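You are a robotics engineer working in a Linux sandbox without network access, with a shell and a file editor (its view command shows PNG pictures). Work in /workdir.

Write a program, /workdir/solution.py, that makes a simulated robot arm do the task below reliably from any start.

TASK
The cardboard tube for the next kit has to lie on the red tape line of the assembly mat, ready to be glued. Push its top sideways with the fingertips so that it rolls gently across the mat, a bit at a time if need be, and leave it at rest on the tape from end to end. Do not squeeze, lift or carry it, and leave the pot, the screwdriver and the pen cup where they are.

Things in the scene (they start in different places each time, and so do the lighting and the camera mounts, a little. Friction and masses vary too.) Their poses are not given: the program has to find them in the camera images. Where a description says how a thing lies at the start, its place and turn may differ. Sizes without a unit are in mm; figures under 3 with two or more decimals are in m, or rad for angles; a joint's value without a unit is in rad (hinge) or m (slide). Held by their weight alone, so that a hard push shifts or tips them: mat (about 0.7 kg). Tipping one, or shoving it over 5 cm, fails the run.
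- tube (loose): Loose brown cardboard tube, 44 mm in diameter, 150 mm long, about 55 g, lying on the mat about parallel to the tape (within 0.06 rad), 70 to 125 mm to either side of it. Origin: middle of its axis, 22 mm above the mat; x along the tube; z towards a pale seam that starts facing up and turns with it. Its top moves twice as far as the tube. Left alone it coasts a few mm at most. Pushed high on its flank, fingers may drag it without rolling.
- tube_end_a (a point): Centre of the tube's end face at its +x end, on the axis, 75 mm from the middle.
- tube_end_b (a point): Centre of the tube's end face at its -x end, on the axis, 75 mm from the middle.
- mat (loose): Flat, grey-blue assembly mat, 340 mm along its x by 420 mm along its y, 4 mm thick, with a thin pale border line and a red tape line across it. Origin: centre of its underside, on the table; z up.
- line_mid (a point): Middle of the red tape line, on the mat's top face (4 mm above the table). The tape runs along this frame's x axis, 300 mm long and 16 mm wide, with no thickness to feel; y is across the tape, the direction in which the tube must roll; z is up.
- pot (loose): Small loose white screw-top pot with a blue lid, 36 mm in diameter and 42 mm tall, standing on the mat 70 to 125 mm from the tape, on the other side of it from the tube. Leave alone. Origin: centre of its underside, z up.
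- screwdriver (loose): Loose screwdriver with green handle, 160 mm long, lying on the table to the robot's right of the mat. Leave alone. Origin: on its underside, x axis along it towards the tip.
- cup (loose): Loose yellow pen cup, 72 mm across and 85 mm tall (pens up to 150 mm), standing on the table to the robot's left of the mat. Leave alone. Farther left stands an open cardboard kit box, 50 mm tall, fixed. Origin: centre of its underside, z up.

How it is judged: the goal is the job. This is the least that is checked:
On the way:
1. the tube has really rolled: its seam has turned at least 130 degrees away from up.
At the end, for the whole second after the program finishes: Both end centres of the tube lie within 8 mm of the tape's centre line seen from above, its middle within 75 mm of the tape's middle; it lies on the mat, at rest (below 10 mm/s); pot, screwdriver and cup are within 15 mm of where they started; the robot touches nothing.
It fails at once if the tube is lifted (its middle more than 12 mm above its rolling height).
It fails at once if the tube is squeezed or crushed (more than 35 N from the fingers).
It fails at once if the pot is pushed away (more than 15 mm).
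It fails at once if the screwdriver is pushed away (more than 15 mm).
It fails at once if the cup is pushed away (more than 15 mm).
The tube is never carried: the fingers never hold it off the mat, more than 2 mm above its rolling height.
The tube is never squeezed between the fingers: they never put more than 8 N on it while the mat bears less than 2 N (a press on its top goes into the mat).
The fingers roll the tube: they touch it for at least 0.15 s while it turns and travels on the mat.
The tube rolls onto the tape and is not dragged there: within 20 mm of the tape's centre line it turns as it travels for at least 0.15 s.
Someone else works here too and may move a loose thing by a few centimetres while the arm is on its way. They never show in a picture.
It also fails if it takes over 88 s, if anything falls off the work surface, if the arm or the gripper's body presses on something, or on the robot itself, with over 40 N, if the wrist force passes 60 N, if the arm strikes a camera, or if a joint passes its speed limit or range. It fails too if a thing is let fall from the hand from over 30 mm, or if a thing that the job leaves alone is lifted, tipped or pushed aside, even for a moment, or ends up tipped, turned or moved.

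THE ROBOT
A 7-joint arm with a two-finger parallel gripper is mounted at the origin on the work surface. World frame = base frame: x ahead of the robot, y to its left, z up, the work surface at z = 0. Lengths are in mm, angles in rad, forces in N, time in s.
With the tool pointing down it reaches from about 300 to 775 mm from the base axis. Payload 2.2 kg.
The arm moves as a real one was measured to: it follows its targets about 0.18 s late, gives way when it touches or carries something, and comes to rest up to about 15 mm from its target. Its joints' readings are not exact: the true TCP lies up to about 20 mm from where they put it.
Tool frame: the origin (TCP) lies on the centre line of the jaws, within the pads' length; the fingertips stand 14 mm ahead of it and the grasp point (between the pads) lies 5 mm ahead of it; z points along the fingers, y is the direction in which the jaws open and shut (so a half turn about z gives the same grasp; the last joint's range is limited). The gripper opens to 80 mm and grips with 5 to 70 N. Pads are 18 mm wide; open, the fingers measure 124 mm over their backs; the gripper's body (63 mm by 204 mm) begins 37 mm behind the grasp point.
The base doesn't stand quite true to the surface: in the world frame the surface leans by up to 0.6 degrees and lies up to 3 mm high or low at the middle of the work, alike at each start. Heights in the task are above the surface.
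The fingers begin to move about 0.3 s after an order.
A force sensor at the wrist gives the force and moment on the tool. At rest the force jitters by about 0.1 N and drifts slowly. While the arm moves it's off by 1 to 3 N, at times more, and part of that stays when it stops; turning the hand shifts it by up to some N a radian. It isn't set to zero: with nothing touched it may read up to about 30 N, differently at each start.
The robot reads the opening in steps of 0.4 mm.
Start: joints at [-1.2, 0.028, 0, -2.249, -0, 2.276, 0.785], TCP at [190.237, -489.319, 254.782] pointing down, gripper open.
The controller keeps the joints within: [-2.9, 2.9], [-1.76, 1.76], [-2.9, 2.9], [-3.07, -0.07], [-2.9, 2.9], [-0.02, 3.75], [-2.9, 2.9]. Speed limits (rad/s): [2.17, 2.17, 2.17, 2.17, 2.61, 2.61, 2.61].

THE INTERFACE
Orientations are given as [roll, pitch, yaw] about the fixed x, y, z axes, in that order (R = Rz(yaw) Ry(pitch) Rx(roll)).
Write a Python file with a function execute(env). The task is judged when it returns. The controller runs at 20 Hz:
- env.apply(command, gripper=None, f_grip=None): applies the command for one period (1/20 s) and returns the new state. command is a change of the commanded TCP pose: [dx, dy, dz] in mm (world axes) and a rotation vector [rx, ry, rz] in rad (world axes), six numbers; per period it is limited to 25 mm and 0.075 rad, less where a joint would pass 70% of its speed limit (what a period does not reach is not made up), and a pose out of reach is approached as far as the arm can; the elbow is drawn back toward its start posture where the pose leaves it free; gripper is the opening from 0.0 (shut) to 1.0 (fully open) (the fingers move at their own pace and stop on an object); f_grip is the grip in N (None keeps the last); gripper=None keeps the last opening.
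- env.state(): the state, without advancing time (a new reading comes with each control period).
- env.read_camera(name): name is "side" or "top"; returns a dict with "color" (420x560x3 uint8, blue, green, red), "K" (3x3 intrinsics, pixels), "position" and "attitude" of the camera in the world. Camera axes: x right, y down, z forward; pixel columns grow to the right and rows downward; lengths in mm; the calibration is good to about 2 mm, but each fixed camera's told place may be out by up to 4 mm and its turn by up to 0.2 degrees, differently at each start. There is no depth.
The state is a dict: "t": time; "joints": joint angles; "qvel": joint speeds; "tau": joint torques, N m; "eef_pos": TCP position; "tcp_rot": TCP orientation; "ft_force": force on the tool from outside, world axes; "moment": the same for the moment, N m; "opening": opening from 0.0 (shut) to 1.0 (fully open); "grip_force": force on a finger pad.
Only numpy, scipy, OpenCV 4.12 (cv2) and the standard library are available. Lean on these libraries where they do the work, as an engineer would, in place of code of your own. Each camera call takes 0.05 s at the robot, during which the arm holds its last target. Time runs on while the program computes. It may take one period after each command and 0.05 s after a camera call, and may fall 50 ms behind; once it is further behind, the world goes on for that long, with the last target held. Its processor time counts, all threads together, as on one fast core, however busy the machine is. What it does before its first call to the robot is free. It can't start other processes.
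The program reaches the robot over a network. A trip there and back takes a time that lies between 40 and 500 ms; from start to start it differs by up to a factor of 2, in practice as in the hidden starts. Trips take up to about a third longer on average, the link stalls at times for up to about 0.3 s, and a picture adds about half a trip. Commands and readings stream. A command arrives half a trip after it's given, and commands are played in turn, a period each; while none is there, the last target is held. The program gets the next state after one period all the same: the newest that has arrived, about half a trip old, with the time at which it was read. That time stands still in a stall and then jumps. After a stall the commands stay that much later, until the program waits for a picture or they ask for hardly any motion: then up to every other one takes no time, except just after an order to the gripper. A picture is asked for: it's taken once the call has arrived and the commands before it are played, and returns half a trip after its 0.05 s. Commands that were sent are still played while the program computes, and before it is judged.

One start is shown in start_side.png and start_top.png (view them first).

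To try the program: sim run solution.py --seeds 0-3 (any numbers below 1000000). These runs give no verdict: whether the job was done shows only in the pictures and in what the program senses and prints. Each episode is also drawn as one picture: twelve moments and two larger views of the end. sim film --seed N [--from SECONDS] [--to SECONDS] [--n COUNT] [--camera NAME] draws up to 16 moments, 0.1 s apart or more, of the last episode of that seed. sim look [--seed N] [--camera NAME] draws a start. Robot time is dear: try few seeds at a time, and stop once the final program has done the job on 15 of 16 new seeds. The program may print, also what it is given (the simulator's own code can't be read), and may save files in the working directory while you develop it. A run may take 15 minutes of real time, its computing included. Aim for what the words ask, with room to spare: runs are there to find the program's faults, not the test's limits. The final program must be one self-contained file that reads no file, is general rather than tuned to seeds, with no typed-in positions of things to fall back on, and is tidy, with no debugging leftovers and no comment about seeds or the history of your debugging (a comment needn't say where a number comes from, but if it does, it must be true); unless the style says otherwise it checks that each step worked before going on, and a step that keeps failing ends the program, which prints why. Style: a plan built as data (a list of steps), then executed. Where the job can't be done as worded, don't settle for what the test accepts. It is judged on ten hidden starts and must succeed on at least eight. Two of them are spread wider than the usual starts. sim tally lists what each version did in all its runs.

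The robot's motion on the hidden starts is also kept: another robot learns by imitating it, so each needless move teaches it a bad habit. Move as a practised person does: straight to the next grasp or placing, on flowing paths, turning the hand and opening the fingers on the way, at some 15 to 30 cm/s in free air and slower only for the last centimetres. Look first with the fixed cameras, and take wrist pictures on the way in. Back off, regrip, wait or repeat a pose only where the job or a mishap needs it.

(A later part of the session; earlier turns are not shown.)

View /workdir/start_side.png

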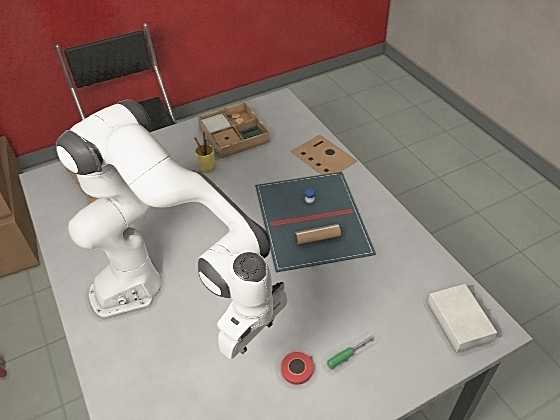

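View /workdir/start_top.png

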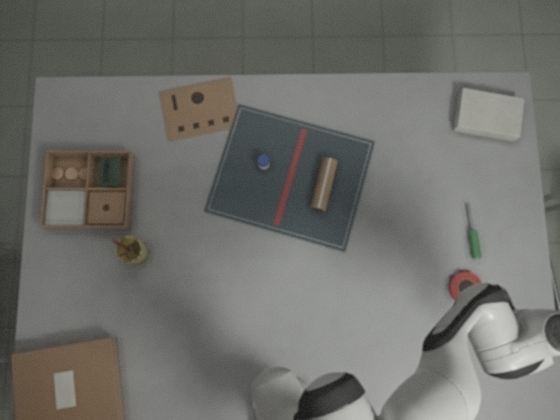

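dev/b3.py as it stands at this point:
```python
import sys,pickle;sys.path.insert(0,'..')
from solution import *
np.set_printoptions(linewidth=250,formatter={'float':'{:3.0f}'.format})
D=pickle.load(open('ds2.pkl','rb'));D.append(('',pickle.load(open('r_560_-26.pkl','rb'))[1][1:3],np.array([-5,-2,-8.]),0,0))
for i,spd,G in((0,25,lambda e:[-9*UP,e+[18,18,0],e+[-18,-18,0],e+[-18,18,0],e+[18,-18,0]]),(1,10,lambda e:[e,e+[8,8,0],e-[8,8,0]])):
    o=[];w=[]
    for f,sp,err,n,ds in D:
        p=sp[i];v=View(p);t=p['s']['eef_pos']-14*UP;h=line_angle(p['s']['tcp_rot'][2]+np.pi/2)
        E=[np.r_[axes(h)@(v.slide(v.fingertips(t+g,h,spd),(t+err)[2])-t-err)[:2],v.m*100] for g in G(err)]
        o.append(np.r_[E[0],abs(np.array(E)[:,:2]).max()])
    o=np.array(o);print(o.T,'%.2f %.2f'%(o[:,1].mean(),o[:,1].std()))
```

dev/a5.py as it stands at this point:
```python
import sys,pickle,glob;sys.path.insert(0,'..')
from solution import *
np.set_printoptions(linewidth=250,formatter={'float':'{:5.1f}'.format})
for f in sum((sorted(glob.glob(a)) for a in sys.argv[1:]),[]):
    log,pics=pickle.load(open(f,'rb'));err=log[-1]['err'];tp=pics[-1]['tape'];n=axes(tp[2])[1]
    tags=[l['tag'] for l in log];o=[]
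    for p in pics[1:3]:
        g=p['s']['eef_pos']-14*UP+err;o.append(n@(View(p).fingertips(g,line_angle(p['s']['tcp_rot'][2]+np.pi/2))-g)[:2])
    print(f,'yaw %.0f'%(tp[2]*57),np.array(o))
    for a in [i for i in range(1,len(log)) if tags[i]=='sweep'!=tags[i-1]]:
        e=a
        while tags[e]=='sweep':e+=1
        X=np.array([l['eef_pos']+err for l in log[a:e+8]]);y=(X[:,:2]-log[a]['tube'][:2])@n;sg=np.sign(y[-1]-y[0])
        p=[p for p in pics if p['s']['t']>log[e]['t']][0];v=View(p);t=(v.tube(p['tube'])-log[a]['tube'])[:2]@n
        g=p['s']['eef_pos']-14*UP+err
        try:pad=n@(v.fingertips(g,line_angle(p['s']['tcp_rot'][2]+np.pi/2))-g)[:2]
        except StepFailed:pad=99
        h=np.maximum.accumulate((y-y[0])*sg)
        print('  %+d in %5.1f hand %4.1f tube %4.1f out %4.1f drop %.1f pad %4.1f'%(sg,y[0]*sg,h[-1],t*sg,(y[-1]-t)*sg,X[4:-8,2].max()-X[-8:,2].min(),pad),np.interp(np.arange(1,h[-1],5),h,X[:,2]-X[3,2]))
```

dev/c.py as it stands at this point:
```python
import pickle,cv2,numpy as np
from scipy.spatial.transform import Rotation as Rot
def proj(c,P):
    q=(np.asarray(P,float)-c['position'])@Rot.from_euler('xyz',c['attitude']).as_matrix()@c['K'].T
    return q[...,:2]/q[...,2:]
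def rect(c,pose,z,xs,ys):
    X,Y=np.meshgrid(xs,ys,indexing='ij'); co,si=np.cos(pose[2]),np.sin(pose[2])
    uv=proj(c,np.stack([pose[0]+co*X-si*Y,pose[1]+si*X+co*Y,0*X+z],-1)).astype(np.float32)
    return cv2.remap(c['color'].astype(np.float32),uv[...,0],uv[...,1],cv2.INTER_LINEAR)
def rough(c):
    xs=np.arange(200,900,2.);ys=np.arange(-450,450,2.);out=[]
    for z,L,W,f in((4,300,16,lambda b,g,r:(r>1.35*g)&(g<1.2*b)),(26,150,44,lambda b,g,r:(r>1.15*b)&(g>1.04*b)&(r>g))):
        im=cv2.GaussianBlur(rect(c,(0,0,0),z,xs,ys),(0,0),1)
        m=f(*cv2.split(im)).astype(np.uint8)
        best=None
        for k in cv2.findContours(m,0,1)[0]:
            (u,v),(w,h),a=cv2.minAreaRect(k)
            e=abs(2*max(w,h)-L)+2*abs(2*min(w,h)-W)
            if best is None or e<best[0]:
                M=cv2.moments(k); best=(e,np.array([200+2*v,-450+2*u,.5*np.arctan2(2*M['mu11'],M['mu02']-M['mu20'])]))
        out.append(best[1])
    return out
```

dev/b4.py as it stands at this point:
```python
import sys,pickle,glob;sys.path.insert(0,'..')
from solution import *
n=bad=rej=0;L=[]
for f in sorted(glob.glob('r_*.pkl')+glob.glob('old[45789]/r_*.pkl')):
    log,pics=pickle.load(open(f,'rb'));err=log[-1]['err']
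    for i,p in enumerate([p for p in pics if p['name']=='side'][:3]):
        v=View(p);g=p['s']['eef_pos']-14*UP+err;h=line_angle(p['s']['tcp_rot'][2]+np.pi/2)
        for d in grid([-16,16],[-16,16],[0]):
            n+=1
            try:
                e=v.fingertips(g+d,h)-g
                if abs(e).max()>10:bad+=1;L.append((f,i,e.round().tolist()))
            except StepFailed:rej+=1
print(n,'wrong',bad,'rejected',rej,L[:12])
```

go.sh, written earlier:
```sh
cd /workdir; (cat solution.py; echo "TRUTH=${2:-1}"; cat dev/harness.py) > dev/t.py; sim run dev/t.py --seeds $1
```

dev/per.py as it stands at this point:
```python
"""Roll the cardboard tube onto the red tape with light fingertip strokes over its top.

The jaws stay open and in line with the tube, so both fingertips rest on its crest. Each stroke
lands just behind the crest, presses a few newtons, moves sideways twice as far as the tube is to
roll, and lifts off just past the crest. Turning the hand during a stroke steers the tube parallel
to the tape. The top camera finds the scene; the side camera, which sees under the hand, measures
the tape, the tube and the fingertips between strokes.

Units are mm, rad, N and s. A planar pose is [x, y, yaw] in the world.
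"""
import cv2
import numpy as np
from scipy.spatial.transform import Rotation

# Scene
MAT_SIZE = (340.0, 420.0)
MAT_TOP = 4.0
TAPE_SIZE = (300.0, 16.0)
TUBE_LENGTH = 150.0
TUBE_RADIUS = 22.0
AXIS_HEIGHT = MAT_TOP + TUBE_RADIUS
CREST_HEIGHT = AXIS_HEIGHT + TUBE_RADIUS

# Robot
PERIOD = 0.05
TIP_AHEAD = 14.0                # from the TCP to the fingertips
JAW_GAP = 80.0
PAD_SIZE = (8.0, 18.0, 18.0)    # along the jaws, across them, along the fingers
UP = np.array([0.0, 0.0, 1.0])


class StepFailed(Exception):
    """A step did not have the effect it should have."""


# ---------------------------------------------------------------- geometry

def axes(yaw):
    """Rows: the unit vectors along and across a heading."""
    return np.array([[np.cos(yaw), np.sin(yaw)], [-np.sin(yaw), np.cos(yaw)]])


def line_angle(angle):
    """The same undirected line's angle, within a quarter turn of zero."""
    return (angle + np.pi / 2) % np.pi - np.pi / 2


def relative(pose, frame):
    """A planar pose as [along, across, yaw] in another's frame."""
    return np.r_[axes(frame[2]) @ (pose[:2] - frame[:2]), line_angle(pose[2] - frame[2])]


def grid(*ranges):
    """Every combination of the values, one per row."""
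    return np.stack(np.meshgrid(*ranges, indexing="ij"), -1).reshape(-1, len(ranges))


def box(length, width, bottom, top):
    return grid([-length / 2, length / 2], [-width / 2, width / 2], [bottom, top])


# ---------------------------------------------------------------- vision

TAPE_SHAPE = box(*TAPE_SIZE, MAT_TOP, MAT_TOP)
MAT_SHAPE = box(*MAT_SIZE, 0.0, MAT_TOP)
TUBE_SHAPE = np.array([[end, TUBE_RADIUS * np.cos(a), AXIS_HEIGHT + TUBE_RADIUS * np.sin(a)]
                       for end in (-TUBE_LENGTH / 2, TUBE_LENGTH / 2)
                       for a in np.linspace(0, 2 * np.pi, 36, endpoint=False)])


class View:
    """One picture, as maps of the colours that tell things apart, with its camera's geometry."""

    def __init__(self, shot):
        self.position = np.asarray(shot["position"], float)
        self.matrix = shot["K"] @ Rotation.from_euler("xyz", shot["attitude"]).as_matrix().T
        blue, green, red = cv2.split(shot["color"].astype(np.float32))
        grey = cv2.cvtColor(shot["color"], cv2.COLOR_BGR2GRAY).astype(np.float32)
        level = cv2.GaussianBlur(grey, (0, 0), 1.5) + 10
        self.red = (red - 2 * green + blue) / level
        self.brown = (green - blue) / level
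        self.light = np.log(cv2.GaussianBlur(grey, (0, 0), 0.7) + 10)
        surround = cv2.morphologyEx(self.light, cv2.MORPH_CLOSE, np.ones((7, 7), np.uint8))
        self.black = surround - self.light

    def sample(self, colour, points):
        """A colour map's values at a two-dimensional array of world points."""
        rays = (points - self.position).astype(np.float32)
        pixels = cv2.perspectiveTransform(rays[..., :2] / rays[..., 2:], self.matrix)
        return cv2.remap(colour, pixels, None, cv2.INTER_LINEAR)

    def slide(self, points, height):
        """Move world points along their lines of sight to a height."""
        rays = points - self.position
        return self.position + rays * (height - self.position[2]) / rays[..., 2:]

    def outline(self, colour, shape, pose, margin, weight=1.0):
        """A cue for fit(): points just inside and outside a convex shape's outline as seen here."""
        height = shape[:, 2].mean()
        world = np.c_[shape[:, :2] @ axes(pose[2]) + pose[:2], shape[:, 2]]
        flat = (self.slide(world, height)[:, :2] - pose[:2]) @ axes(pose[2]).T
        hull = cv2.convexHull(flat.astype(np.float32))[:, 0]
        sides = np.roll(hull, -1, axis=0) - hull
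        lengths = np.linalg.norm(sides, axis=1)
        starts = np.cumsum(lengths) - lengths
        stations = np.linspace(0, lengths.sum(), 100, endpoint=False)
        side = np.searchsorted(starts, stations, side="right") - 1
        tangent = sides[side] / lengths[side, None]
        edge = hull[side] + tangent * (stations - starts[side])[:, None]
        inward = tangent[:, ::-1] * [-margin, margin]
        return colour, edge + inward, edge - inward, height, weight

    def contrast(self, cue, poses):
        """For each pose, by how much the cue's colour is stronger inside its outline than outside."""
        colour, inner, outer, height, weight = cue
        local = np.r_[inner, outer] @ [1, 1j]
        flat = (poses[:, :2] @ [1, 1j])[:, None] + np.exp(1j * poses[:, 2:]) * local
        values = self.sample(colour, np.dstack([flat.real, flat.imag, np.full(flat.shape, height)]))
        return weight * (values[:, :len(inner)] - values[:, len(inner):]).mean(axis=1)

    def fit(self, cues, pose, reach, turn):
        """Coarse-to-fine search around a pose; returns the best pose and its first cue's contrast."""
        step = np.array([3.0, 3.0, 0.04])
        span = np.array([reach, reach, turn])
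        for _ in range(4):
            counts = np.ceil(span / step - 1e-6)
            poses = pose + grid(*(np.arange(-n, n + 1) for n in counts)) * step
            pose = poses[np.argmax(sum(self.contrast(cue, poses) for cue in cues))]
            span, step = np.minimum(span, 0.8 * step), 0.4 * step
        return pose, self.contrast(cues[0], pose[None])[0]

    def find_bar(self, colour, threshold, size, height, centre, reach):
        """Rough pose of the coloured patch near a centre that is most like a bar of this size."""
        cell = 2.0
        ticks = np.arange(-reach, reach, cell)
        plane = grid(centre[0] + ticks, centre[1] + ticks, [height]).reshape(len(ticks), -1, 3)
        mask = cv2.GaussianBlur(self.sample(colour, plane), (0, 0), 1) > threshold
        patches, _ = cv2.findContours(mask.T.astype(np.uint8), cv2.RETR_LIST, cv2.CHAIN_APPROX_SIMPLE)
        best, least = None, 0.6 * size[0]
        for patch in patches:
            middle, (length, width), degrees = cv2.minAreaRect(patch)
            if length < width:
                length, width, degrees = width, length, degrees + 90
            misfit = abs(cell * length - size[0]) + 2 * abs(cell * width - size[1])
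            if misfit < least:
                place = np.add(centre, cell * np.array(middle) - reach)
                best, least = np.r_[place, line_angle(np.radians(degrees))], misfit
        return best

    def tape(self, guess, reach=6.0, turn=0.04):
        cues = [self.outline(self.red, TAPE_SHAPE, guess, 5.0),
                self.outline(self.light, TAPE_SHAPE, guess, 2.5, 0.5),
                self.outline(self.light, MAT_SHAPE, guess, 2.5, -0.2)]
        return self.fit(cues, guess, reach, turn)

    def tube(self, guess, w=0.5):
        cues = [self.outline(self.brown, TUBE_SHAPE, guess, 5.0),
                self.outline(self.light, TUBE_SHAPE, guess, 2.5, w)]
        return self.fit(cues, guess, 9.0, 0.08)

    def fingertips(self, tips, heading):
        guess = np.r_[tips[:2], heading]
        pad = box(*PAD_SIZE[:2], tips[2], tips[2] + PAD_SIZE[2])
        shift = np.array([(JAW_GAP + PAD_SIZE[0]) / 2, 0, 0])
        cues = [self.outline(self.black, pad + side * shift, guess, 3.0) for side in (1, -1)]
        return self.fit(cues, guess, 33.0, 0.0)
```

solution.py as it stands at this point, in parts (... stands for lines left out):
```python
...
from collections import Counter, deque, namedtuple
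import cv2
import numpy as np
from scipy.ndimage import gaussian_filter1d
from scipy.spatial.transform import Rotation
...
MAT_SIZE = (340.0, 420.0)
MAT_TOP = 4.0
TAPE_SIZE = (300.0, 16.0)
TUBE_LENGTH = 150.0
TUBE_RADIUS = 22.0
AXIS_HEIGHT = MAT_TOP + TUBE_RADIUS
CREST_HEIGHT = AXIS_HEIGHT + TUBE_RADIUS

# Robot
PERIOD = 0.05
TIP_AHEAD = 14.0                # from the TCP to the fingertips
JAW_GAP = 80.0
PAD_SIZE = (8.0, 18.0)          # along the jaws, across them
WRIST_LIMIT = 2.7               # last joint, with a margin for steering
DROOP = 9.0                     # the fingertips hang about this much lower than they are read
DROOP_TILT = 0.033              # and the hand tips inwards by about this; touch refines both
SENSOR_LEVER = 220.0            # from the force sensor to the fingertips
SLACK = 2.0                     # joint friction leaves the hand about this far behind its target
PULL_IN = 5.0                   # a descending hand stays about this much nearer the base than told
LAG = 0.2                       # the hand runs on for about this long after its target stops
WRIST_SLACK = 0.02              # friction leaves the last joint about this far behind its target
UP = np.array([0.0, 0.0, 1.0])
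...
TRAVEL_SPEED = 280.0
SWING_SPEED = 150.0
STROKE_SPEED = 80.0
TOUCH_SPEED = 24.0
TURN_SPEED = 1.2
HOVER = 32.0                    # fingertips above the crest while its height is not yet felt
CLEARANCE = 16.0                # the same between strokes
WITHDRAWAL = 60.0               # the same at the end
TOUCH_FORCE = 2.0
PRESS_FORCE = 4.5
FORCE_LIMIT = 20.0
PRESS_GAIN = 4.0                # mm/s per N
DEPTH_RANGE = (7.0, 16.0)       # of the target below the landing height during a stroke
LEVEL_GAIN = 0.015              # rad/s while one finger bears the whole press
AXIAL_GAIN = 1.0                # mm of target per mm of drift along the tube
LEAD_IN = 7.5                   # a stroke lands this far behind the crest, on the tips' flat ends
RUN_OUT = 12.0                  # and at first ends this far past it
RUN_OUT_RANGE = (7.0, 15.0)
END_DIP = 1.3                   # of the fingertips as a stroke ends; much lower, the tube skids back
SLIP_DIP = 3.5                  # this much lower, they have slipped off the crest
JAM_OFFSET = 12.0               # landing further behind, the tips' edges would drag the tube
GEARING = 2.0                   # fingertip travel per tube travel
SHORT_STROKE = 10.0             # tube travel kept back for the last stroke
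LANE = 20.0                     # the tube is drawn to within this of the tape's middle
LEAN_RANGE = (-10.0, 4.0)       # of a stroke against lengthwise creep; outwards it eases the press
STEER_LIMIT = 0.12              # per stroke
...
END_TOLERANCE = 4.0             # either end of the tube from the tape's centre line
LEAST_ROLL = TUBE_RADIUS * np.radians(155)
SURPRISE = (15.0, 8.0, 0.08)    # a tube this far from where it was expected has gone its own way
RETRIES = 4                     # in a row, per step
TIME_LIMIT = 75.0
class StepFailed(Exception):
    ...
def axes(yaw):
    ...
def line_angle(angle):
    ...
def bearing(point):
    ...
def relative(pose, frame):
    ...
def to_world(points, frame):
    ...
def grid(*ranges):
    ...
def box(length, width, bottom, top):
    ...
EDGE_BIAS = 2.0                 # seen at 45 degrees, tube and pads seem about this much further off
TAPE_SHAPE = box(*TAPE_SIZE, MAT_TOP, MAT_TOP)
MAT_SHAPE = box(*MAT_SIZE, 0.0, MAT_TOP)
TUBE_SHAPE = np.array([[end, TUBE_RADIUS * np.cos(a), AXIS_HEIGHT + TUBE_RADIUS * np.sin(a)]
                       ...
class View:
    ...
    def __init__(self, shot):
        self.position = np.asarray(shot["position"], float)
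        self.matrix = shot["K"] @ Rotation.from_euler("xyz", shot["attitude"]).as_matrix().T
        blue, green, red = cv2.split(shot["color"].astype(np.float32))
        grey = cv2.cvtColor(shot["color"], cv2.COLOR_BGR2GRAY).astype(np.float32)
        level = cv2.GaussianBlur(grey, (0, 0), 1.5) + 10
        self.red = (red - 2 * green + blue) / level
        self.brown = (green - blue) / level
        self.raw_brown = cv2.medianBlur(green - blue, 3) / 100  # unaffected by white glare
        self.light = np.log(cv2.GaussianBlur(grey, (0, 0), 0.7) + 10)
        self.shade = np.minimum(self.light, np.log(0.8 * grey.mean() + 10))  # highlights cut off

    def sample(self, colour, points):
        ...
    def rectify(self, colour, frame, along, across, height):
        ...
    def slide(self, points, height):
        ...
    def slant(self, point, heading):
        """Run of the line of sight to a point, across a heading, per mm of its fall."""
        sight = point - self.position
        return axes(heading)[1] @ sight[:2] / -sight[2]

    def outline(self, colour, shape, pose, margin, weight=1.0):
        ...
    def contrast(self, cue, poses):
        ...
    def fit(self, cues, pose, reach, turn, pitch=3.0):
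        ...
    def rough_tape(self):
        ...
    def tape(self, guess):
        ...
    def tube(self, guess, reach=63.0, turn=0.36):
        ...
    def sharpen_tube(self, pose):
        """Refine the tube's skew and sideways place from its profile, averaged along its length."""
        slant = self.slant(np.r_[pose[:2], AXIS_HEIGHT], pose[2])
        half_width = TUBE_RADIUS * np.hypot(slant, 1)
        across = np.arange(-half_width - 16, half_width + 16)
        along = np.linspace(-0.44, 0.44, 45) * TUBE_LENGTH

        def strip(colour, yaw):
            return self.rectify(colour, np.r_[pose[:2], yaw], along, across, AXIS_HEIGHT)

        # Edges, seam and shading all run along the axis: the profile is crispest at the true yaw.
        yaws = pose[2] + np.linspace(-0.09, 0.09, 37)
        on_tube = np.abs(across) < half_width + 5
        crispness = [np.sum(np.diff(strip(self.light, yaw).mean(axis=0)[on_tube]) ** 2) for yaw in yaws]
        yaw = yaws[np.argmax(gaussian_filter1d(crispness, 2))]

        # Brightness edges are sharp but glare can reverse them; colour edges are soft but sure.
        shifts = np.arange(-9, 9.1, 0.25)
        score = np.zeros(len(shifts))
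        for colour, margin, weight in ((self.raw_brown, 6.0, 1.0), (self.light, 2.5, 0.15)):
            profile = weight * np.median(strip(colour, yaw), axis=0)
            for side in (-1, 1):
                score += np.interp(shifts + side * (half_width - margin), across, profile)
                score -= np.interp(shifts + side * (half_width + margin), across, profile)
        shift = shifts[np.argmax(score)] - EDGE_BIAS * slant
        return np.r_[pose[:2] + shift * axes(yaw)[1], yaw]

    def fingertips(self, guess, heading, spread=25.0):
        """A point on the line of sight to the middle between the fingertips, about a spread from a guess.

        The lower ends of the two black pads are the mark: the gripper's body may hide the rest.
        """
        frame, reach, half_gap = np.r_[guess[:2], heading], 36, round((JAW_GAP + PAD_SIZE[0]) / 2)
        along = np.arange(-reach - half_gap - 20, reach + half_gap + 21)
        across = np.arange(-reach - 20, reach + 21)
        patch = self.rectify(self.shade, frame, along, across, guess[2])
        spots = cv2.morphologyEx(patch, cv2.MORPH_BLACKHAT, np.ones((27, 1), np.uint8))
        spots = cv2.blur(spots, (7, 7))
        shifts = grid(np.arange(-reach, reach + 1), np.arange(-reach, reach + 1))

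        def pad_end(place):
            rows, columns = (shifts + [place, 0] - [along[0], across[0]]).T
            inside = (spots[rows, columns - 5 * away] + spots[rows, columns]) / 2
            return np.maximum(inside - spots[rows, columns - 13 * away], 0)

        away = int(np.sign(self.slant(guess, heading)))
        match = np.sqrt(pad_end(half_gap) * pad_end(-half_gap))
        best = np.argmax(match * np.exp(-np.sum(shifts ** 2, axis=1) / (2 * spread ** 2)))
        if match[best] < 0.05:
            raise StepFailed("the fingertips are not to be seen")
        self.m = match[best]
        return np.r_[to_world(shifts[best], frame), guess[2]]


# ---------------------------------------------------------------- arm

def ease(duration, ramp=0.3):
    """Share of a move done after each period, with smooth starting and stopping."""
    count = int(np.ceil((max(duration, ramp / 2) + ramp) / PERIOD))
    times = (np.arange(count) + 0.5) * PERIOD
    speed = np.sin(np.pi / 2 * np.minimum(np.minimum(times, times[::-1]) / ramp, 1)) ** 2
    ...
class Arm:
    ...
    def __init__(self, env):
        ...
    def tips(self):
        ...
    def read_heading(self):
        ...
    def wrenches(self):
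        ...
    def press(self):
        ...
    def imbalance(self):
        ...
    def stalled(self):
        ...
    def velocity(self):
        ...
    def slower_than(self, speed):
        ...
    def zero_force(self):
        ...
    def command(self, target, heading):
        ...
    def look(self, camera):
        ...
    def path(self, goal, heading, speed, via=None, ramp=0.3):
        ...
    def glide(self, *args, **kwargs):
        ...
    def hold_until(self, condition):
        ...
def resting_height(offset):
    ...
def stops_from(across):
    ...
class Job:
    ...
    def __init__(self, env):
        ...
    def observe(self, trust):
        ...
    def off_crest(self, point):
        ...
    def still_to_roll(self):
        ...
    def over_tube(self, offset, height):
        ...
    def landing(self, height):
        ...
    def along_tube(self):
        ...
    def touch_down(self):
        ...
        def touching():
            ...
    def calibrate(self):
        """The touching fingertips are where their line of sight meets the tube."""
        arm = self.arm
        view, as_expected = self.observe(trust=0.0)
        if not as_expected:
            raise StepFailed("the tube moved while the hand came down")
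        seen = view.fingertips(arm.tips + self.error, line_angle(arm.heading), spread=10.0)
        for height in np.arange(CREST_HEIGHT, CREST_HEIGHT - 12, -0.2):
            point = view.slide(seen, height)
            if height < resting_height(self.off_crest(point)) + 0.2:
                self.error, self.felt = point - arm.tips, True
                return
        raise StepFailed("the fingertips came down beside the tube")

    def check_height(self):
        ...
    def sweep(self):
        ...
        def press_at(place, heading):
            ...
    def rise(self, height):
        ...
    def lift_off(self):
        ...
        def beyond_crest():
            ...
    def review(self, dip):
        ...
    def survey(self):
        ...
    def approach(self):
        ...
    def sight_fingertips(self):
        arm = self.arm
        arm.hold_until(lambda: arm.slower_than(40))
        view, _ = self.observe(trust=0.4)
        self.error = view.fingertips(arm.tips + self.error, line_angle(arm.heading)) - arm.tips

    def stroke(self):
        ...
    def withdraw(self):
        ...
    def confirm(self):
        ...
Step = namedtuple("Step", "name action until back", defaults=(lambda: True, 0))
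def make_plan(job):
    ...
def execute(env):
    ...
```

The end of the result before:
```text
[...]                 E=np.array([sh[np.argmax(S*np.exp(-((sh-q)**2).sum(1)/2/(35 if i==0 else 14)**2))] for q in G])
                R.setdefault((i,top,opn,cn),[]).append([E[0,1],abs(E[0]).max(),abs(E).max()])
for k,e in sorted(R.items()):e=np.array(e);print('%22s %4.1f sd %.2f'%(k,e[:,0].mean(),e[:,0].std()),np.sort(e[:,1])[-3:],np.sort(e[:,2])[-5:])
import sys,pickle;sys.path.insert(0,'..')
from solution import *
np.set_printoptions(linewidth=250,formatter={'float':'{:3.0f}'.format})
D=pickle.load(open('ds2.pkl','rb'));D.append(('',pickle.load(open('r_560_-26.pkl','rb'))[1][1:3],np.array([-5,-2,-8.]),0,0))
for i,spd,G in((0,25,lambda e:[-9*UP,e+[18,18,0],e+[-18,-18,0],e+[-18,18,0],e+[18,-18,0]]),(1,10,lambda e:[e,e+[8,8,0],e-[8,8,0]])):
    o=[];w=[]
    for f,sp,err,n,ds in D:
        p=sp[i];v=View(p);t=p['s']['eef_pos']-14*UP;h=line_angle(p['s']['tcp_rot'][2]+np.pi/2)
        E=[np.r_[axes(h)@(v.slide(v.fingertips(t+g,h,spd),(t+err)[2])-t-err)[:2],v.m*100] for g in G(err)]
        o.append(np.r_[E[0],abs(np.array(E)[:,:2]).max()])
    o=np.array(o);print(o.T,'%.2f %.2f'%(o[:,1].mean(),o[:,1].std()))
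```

```bash
cd /workdir; python3 - <<'E'
s=open('solution.py').read()
a=s.index("    def fingertips(self"); b=s.index("# ---------------------------------------------------------------- arm")
s=s[:a]+'''    def fingertips(self, guess, heading, spread):
        """A point on the line of sight to the fingertips' middle, likely within a spread of a guess."""
        pose = np.r_[guess[:2], heading]
        slant = self.slant(guess, heading)
        corners = box(*PAD_SIZE[:2], 0.0, PAD_SIZE[2])
        seen = corners[:, :2] + corners[:, 2:] * slant
        # The gripper's body hides the pads' upper part.
        away = np.sign(slant[1])
        body_edge = max(BODY_EDGE[1] * abs(slant[1]) - BODY_EDGE[0], 0)
        pad = np.c_[seen[:, 0], away * np.minimum(away * seen[:, 1], body_edge), np.full(8, guess[2])]
        half_gap = np.array([(JAW_GAP + PAD_SIZE[0]) / 2, 0, 0])

        ticks = np.arange(-33, 34, 1.5)
        shifts = grid(ticks, ticks)
        poses = np.c_[to_world(shifts, pose), np.full(len(shifts), heading)]
        pair = [self.contrast(self.outline(self.black, pad + side * half_gap, pose, 3.0), poses)
                for side in (1, -1)]
        # The geometric mean keeps a single dark spot from passing for the pair.
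        match = np.sqrt(np.maximum(pair, 0).prod(axis=0))
        best = np.argmax(match * np.exp(-np.sum(shifts ** 2, axis=1) / (2 * spread ** 2)))
        if match[best] < 0.08:
            raise StepFailed("the fingertips are not to be seen")
        return np.r_[poses[best, :2] - EDGE_BIAS * slant[1] * axes(heading)[1], guess[2]]


'''+s[b:]
def R(x,y):
    global s
    assert s.count(x)==1,x
    s=s.replace(x,y)
R("PAD_SIZE = (8.0, 18.0)          # along the jaws, across them\n","PAD_SIZE = (8.0, 18.0, 18.0)    # along the jaws, across them, along the fingers\nBODY_EDGE = (32.0, 65.0)        # the gripper body's outline: beside the fingertips, above them\n")
R("        self.shade = np.minimum(self.light, np.log(0.8 * grey.mean() + 10))  # highlights cut off\n","        dark = np.minimum(self.light, np.log(0.8 * grey.mean() + 10))\n        self.black = cv2.morphologyEx(dark, cv2.MORPH_BLACKHAT, np.ones((7, 7), np.uint8))  # the pads\n")
R("to a point, across a heading","to a point, along and across a heading")
R("return axes(heading)[1] @ sight","return axes(heading) @ sight")
R("AXIS_HEIGHT], pose[2])\n        half","AXIS_HEIGHT], pose[2])[1]\n        half")
R("spread=10.0","spread=14.0")
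R("        self.error = view.fingertips(arm.tips + self.error, line_angle(arm.heading)) - arm.tips\n","        seen = view.fingertips(arm.tips + self.error, line_angle(arm.heading), spread=35.0)\n        self.error = seen - arm.tips\n")
open('solution.py','w').write(s)
E
awk 'length>104' solution.py; sed -n 296,362p solution.py
cd dev; sed -i 's/(0,25,/(0,35,/; s/(1,10,/(1,14,/; s/v.m\*100/0/' b3.py; time python3 b3.py; cd ..; for s in 304 214; do bash dev/go.sh $s-$s | grep -v -E 'drawn|printed'; done
```

```text
def ease(duration, ramp=0.3):
    """Share of a move done after each period, with smooth starting and stopping."""
    count = int(np.ceil((max(duration, ramp / 2) + ramp) / PERIOD))
    times = (np.arange(count) + 0.5) * PERIOD
    speed = np.sin(np.pi / 2 * np.minimum(np.minimum(times, times[::-1]) / ramp, 1)) ** 2
    return np.cumsum(speed) / speed.sum()


class Arm:
    """The hand, pointing down, as a fingertip position and the heading of the line of its jaws."""

    def __init__(self, env):
        self.env = env
        self.states = deque([env.state()], maxlen=4)
        self.target = self.tips
        self.heading = self.states[-1]["tcp_rot"][2] + np.pi / 2
        self.attitude = Rotation.from_euler("xyz", self.states[-1]["tcp_rot"])
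        self.tilt = 0.0             # outward tilt as commanded
        self.level = DROOP_TILT     # outward tilt that puts both fingertips at one height
        self.tare = np.zeros(6)
        self.lowest = np.inf        # the fingertips' lowest height since this was last reset

    @property
    def tips(self):
        """Where the joints' readings put the fingertips."""
        return self.states[-1]["eef_pos"] - TIP_AHEAD * UP

    @property
    def read_heading(self):
        return self.heading + line_angle(self.states[-1]["tcp_rot"][2] + np.pi / 2 - self.heading)

    @property
    def wrenches(self):
        """The latest forces and moments (N mm) on the hand, less the tare."""
        return np.array([np.r_[s["ft_force"], 1000 * s["moment"]] for s in self.states]) - self.tare

    @property
    def press(self):
        return self.wrenches[-2:, 2].mean()

    @property
    def imbalance(self):
        """1 when only the far finger bears the press, -1 when only the near one does."""
        along, across = axes(line_angle(self.heading))
        wrench = self.wrenches.mean(axis=0)
        moment = -wrench[3:5] @ across - SENSOR_LEVER * wrench[:2] @ along
        return np.clip(moment / (PRESS_FORCE * JAW_GAP / 2), -1, 1)

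    @property
    def stalled(self):
        """Whether the link has stopped bringing new readings."""
        return self.states[0]["t"] == self.states[-1]["t"]

    @property
    def velocity(self):
        old, new = self.states[0], self.states[-1]
        return (new["eef_pos"] - old["eef_pos"]) / max(new["t"] - old["t"], PERIOD)

    def slower_than(self, speed):
        return not self.stalled and np.linalg.norm(self.velocity) < speed

    def zero_force(self):
        self.tare += self.wrenches.mean(axis=0)

    def command(self, target, heading):
        self.tilt += np.clip(self.level - self.tilt, -0.002, 0.002)
        tilt_axis = np.cross(target, UP) / np.hypot(*target[:2])
seed 304: ran (28.12 s, 0.8 s of it while the program computed)
  peaks (forces smoothed over 0.04 s; joint_speed as a share of its limit): {'wrist_N': 11.53, 'joint_speed': 0.39}
      6.4 land off -2.5 dz 0.0 err [-6.9 -9.  -6.6] lvl 1.9 tube [-13.3 110.3  -3.4]
      9.6 land off 8.4 dz -0.4 err [-6.9 -9.  -6.2] lvl 2.1 tube [ -8.3 102.5   1. ]
      12.9 land off 7.3 dz -0.2 err [-6.9 -9.  -6. ] lvl 2.2 tube [-6.4 76.8 -0.2]
      16.1 land off 9.1 dz -0.5 err [-6.9 -9.  -5.6] lvl 1.8 tube [-2.7 49.9  0.2]
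    Trying 'roll the tube onto the tape' again: the fingertips slipped off the tube's crest.
      19.1 land off 4.3 dz 0.0 err [-9.3 -5.  -7.3] lvl 1.8 tube [-0.6 36.  -0.3]
      22.1 land off 6.7 dz 0.1 err [-9.3 -5.  -7.4] lvl 2.3 tube [ 1.  14.2 -0.7]
    The tube lies on the tape, its ends within 1.0 mm of the centre line.
    end 24.3 side [ 3.3 -0.7 -0.3] tape [560.6 -26.6   4.5] q7 2.22
    TOP TRUTH [ 0.8 -2.6 -0.9] end err 3.5
    log 560_-26
1 run
seed 214: ran (27.5 s, 0.73 s of it while the program computed)
  peaks (forces smoothed over 0.04 s; joint_speed as a share of its limit): {'wrist_N': 9.9, 'joint_speed': 0.25}
      5.2 land off -3.2 dz 0.0 err [  1.6  20.3 -10.6] lvl 1.9 tube [  1.1 -98.5  -3.7]
      8.0 land off -6.2 dz 0.1 err [  1.6  20.3 -10.6] lvl 2.2 tube [  4.3 -83.5  -0.5]
      10.8 land off -5.4 dz -0.2 err [  1.6  20.3 -10.4] lvl 1.6 tube [  5.  -63.2  -1.1]
      13.6 land off -7.0 dz -0.4 err [  1.6  20.3 -10. ] lvl 1.5 tube [  6.  -43.2  -0.1]
      16.6 land off -7.7 dz -0.5 err [ 1.6 20.3 -9.5] lvl 1.7 tube [  6.8 -20.4   0.7]
    Trying 'check that the tube lies on the tape' again: an end of the tube lies 5.7 mm off the centre line.
      21.7 land off 7.1 dz 0.1 err [ 1.6 20.3 -9.7] lvl 1.5 tube [8.2 5.5 0.2]
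    The tube lies on the tape, its ends within 0.3 mm of the centre line.
    end 23.9 side [ 8.3 -0.1 -0.2] tape [589.1 -96.8  14.3] q7 1.95
    TOP TRUTH [ 2.7 -0.5 -0.6] end err 1.0
    log 589_-96
1 run
Traceback (most recent call last):
  File "/workdir/dev/b3.py", line 9, in <module>
    E=[np.r_[axes(h)@(v.slide(v.fingertips(t+g,h,spd),(t+err)[2])-t-err)[:2],0] for g in G(err)]
                              ~~~~~~~~~~~~^^^^^^^^^^^
  File "/workdir/dev/../solution.py", line 290, in fingertips
    raise StepFailed("the fingertips are not to be seen")
solution.StepFailed: the fingertips are not to be seen

real	0m1.611s
user	0m1.455s
sys	0m0.305s
```

```bash
cd /workdir/dev; cat > b3.py <<'E'
import sys,pickle;sys.path.insert(0,'..')
from solution import *
np.set_printoptions(linewidth=250,formatter={'float':'{:3.0f}'.format})
D=pickle.load(open('ds2.pkl','rb'));D.append(('',pickle.load(open('r_560_-26.pkl','rb'))[1][1:3],np.array([-5,-2,-8.]),0,0))
for i,spd,G in((0,35,lambda e:[-9*UP,e+[18,18,0],e+[-18,-18,0],e+[-18,18,0],e+[18,-18,0]]),(1,14,lambda e:[e,e+[8,8,0],e-[8,8,0]])):
    o=[];w=[]
    for f,sp,err,n,ds in D:
        p=sp[i];v=View(p);t=p['s']['eef_pos']-14*UP;h=line_angle(p['s']['tcp_rot'][2]+np.pi/2)
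        E=[]
        for g in G(err):
            try:E.append(axes(h)@(v.slide(v.fingertips(t+g,h,spd),(t+err)[2])-t-err)[:2])
            except StepFailed: print('fail',i,f,g,v.slant(t,h));E.append([99,99])
        o.append(np.r_[E[0],abs(np.array(E)[:,:2]).max()])
    o=np.array(o);print(o.T,'%.2f %.2f'%(o[:,1].mean(),o[:,1].std()))
E
python3 b3.py; python3 a5.py 'r_560_-26.pkl'; python3 a5.py 'r_589_-96.pkl'; cat show.py
```

```text
fail 0 old10/r_601_-107.pkl [ -0  -0  -9] [  1   1]
fail 0 old10/r_601_-107.pkl [ 18  37  -8] [  1   1]
fail 0 old10/r_601_-107.pkl [-18   1  -8] [  1   1]
fail 0 old10/r_601_-107.pkl [-18  37  -8] [  1   1]
fail 0 old10/r_601_-107.pkl [ 18   1  -8] [  1   1]
[[  2  99  -1  -1  -1   2   1  -1  -1   1  -0  -1   1   2   1  -0  -1   1   1   2  -0   1  -1   2   1   2   0   1  -1  -0   2  -2  -0  -1  -1  -1   0  -0   1   2  -1   0   1   1  -0   0   0]
 [ -0  99   0  -3   3   1  -2   0   5  -1   3   1   1   1   1  -1  -1   0   1   5   2   1  -0   3  -3   1  -1  -1  -5  -0  -2   0   3  -4   0  -1   2  -1  -1  -1   0   1  -1   0   2  -0   1]
 [ 24  99   1   4   7   2   2   1   7   5   3   4   2   2   2   1   3   1   3   5   3   1   2   3   3   2   2   2   6   2  24   2   4   4   3   3   2   1   2   2   1   2   2   3   4   1  16]] 2.26 14.39
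[[  3  -2  -0   2  -0   0  -0   0  -0   0  -0  -0   0  -0  -0   1   0  -0  -0  -0  -0   0  -0  -0   0   1   2   0  -0   0   0   1   0  -0   0   0   0  -0   0  -0  -0  -0   0   0  -0  -0  -3]
 [ -1   0  -0  -2   1  -0  -2   1  -0  -1   1  -2  -2  -2  -0   0  -0   2  -2   1   1   0   1  -0  -2  -1   0  -0  -2  -2  -1  -0   1  -0   1  -1  -0  -0  -2   0   0  -0  -1  -0  -0   0  -3]
 [  3   3   3   5   3   3   2   2   4   6   4   4   4   6   4   2   3   2   2   6   4   1   2   6   5   5   3   4   5   7   3   2   5   4   3   1   3   6   6   2   2   3   2   5   3   2  13]] -0.43 1.10
import sys,pickle;sys.path.insert(0,'..')
from solution import *
from c import proj
T=[]
for arg in sys.argv[1:]:
    k,ids=arg.split(':');log,pics=pickle.load(open(f'r_{k}.pkl','rb'))
    for i in map(int,ids.split(',')):
        c=pics[i];v=View(c);tp=v.tape(c['tape']);tb=v.tube(c['tube']);print(k,i,relative(tb,tp)*[1,1,75])
        u,w=proj(c,np.r_[tb[:2],40]).astype(int)
        im=cv2.resize(c['color'][w-40:w+40,u-45:u+45],None,fx=7,fy=7,interpolation=0)
        for sh,ps in((TUBE_SHAPE,tb),(TAPE_SHAPE,tp)):
            q=v.outline(0,sh,ps,0);e,z=q[1],q[3]
            uv=(proj(c,np.c_[e@axes(ps[2])+ps[:2],np.full(len(e),z)])-[u-45,w-40]+.5)*7
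            for p in uv.astype(int): cv2.circle(im,tuple(map(int,p)),1,(0,255,0),-1)
        T.append(im)
while len(T)%3:T.append(T[0]*0)
cv2.imwrite('a.png',np.vstack([np.hstack(T[i:i+3]) for i in range(0,len(T),3)]))
Traceback (most recent call last):
  File "/workdir/dev/a5.py", line 8, in <module>
    g=p['s']['eef_pos']-14*UP+err;o.append(n@(View(p).fingertips(g,line_angle(p['s']['tcp_rot'][2]+np.pi/2))-g)[:2])
                                              ~~~~~~~~~~~~~~~~~~^^^^^^^^^^^^^^^^^^^^^^^^^^^^^^^^^^^^^^^^^^^^
TypeError: View.fingertips() missing 1 required positional argument: 'spread'
Traceback (most recent call last):
  File "/workdir/dev/a5.py", line 8, in <module>
    g=p['s']['eef_pos']-14*UP+err;o.append(n@(View(p).fingertips(g,line_angle(p['s']['tcp_rot'][2]+np.pi/2))-g)[:2])
                                              ~~~~~~~~~~~~~~~~~~^^^^^^^^^^^^^^^^^^^^^^^^^^^^^^^^^^^^^^^^^^^^
TypeError: View.fingertips() missing 1 required positional argument: 'spread'
```

```bash
cd /workdir/dev; sed -i "s/+np.pi\/2))-g)/+np.pi\/2),14)-g)/" a5.py; python3 a5.py 'r_560_-26.pkl'; python3 a5.py 'r_589_-96.pkl'
cat > b4.py <<'E'
import sys,pickle;sys.path.insert(0,'..')
src=open('../solution.py').read().replace("if match[best] < 0.08:","self.m=match[best]\n        if 0:")
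exec(src)
from c import proj
np.set_printoptions(precision=2,suppress=True,linewidth=220)
D=pickle.load(open('ds2.pkl','rb'));D.append(('304',pickle.load(open('r_560_-26.pkl','rb'))[1][1:3],np.array([-5,-2,-8.]),0,0))
T=[]
for i in (0,1):
  M=[];N=[]
  for k,(f,sp,err,n,ds) in enumerate(D):
    p=sp[i];v=View(p);t=p['s']['eef_pos']-14*UP;h=line_angle(p['s']['tcp_rot'][2]+np.pi/2)
    s=v.fingertips(t+(-9*UP if i==0 else err),h,35 if i==0 else 14);M.append(v.m)
    if k in(0,1,46):
        print(i,f,v.m,v.slant(t,h),axes(h)@(v.slide(s,(t+err)[2])-t-err)[:2],err)
        u,w=proj(p,t+err).astype(int);im=cv2.resize(p['color'][w-40:w+40,u-45:u+45],None,fx=6,fy=6,interpolation=0)
        for sd in(44,-44):
            q=(proj(p,s+np.r_[sd*axes(h)[0],0])-[u-45,w-40]+.5)*6;cv2.circle(im,tuple(map(int,q)),3,(0,255,0),-1)
        T.append(im)
    v.fingertips(t+err+[0,-90,0],h,35);N.append(v.m)
  print(np.sort(M));print(np.sort(N))
cv2.imwrite('a.png',np.vstack([np.hstack(T[:3]),np.hstack(T[3:])]))
E
python3 b4.py
```

View /workdir/dev/a.png

```text
r_560_-26.pkl yaw 4 [  2.5  -3.3]
  -1 in  -2.1 hand 16.2 tube  6.8 out  7.4 drop 0.1 pad  1.3 [  0.0  -0.0   0.0   0.0]
  -1 in -12.8 hand 44.6 tube 27.3 out  4.5 drop -0.2 pad  1.4 [ -0.0   0.2   0.4   0.8   1.3   1.6   1.9   1.9   1.9]
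  -1 in -11.5 hand 43.5 tube 29.4 out  2.7 drop 0.0 pad  1.4 [ -0.0   0.0   0.4   1.0   1.4   1.7   1.8   1.9   1.9]
  -1 in -13.2 hand  6.2 tube 13.9 out -20.9 drop 4.4 pad  2.8 [ -3.5  -4.6]
  -1 in  -4.3 hand 38.2 tube 23.3 out 10.5 drop -0.0 pad  3.0 [ -0.0   0.1   0.3   0.5   0.6   0.7   0.7   0.7]
  -1 in  -6.6 hand 27.7 tube 15.1 out  6.0 drop 0.1 pad  1.4 [ -0.0   0.2   0.5   0.7   0.7   0.8]
r_589_-96.pkl yaw 14 [ -1.3  -1.1]
  +1 in  -3.0 hand 28.6 tube 14.9 out 10.7 drop 0.2 pad -1.2 [  0.0  -0.1  -0.1  -0.0   0.1  -0.0]
  +1 in  -6.3 hand 38.1 tube 20.0 out 11.8 drop 0.5 pad -2.6 [  0.1   0.1   0.1  -0.0  -0.0  -0.0  -0.1  -0.3]
  +1 in  -5.5 hand 37.4 tube 20.0 out 11.9 drop 0.3 pad -4.2 [ -0.1  -0.2  -0.1  -0.0  -0.0  -0.0  -0.2  -0.3]
  +1 in  -7.1 hand 40.2 tube 23.2 out  9.9 drop 0.3 pad -4.2 [ -0.1  -0.2  -0.0   0.1   0.2   0.2   0.1   0.0]
  +1 in  -7.8 hand 42.4 tube 26.4 out  8.2 drop 0.2 pad -7.3 [ -0.1  -0.3  -0.1   0.2   0.3   0.4   0.4   0.3   0.3]
  -1 in  -7.0 hand 11.8 tube  5.2 out -0.3 drop 0.0 pad -5.8 [ -0.1  -0.1  -0.1]
0 old10/r_589_-96.pkl 0.1537737 [0.63 0.57] [ 2.37 -0.31] [  2.04  20.44 -10.6 ]
0 old10/r_601_-107.pkl 0.05965544 [0.67 0.69] [-1.83  2.37] [ 0.1  18.88 -8.42]
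0 304 0.20293376 [0.5  0.92] [0.09 0.52] [-5. -2. -8.]
[0.06 0.15 0.15 0.18 0.18 0.18 0.19 0.2  0.2  0.21 0.22 0.22 0.22 0.22 0.23 0.24 0.25 0.26 0.29 0.29 0.29 0.31 0.31 0.31 0.32 0.33 0.34 0.35 0.35 0.36 0.38 0.38 0.39 0.41 0.44 0.47 0.47 0.48 0.49 0.5  0.5  0.52 0.52
 0.59 0.6  0.6  0.62]
[0.02 0.03 0.03 0.03 0.03 0.04 0.04 0.04 0.04 0.04 0.04 0.04 0.04 0.04 0.04 0.04 0.05 0.05 0.05 0.05 0.05 0.06 0.06 0.07 0.07 0.07 0.07 0.07 0.07 0.07 0.07 0.07 0.08 0.08 0.08 0.08 0.08 0.09 0.09 0.1  0.1  0.1  0.11
 0.11 0.12 0.17 0.21]
1 old10/r_589_-96.pkl 0.19724634 [0.63 0.57] [ 3.   -1.16] [  2.04  20.44 -10.6 ]
1 old10/r_601_-107.pkl 0.11724348 [0.64 0.68] [-1.5   0.12] [ 0.1  18.88 -8.42]
1 304 0.20489669 [0.47 0.91] [-3.  -3.3] [-5. -2. -8.]
[0.12 0.15 0.2  0.2  0.22 0.22 0.23 0.24 0.25 0.25 0.26 0.26 0.27 0.27 0.28 0.28 0.28 0.28 0.32 0.32 0.32 0.38 0.38 0.39 0.39 0.39 0.4  0.4  0.41 0.43 0.46 0.47 0.48 0.5  0.51 0.52 0.55 0.55 0.56 0.6  0.61 0.64 0.64
 0.65 0.68 0.69 0.7 ]
[0.   0.01 0.01 0.01 0.01 0.02 0.02 0.02 0.03 0.03 0.03 0.03 0.03 0.03 0.04 0.04 0.04 0.04 0.04 0.04 0.04 0.05 0.05 0.05 0.05 0.05 0.05 0.05 0.06 0.06 0.06 0.06 0.06 0.06 0.06 0.07 0.07 0.07 0.07 0.07 0.07 0.07 0.07
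 0.08 0.08 0.1  0.11]
```

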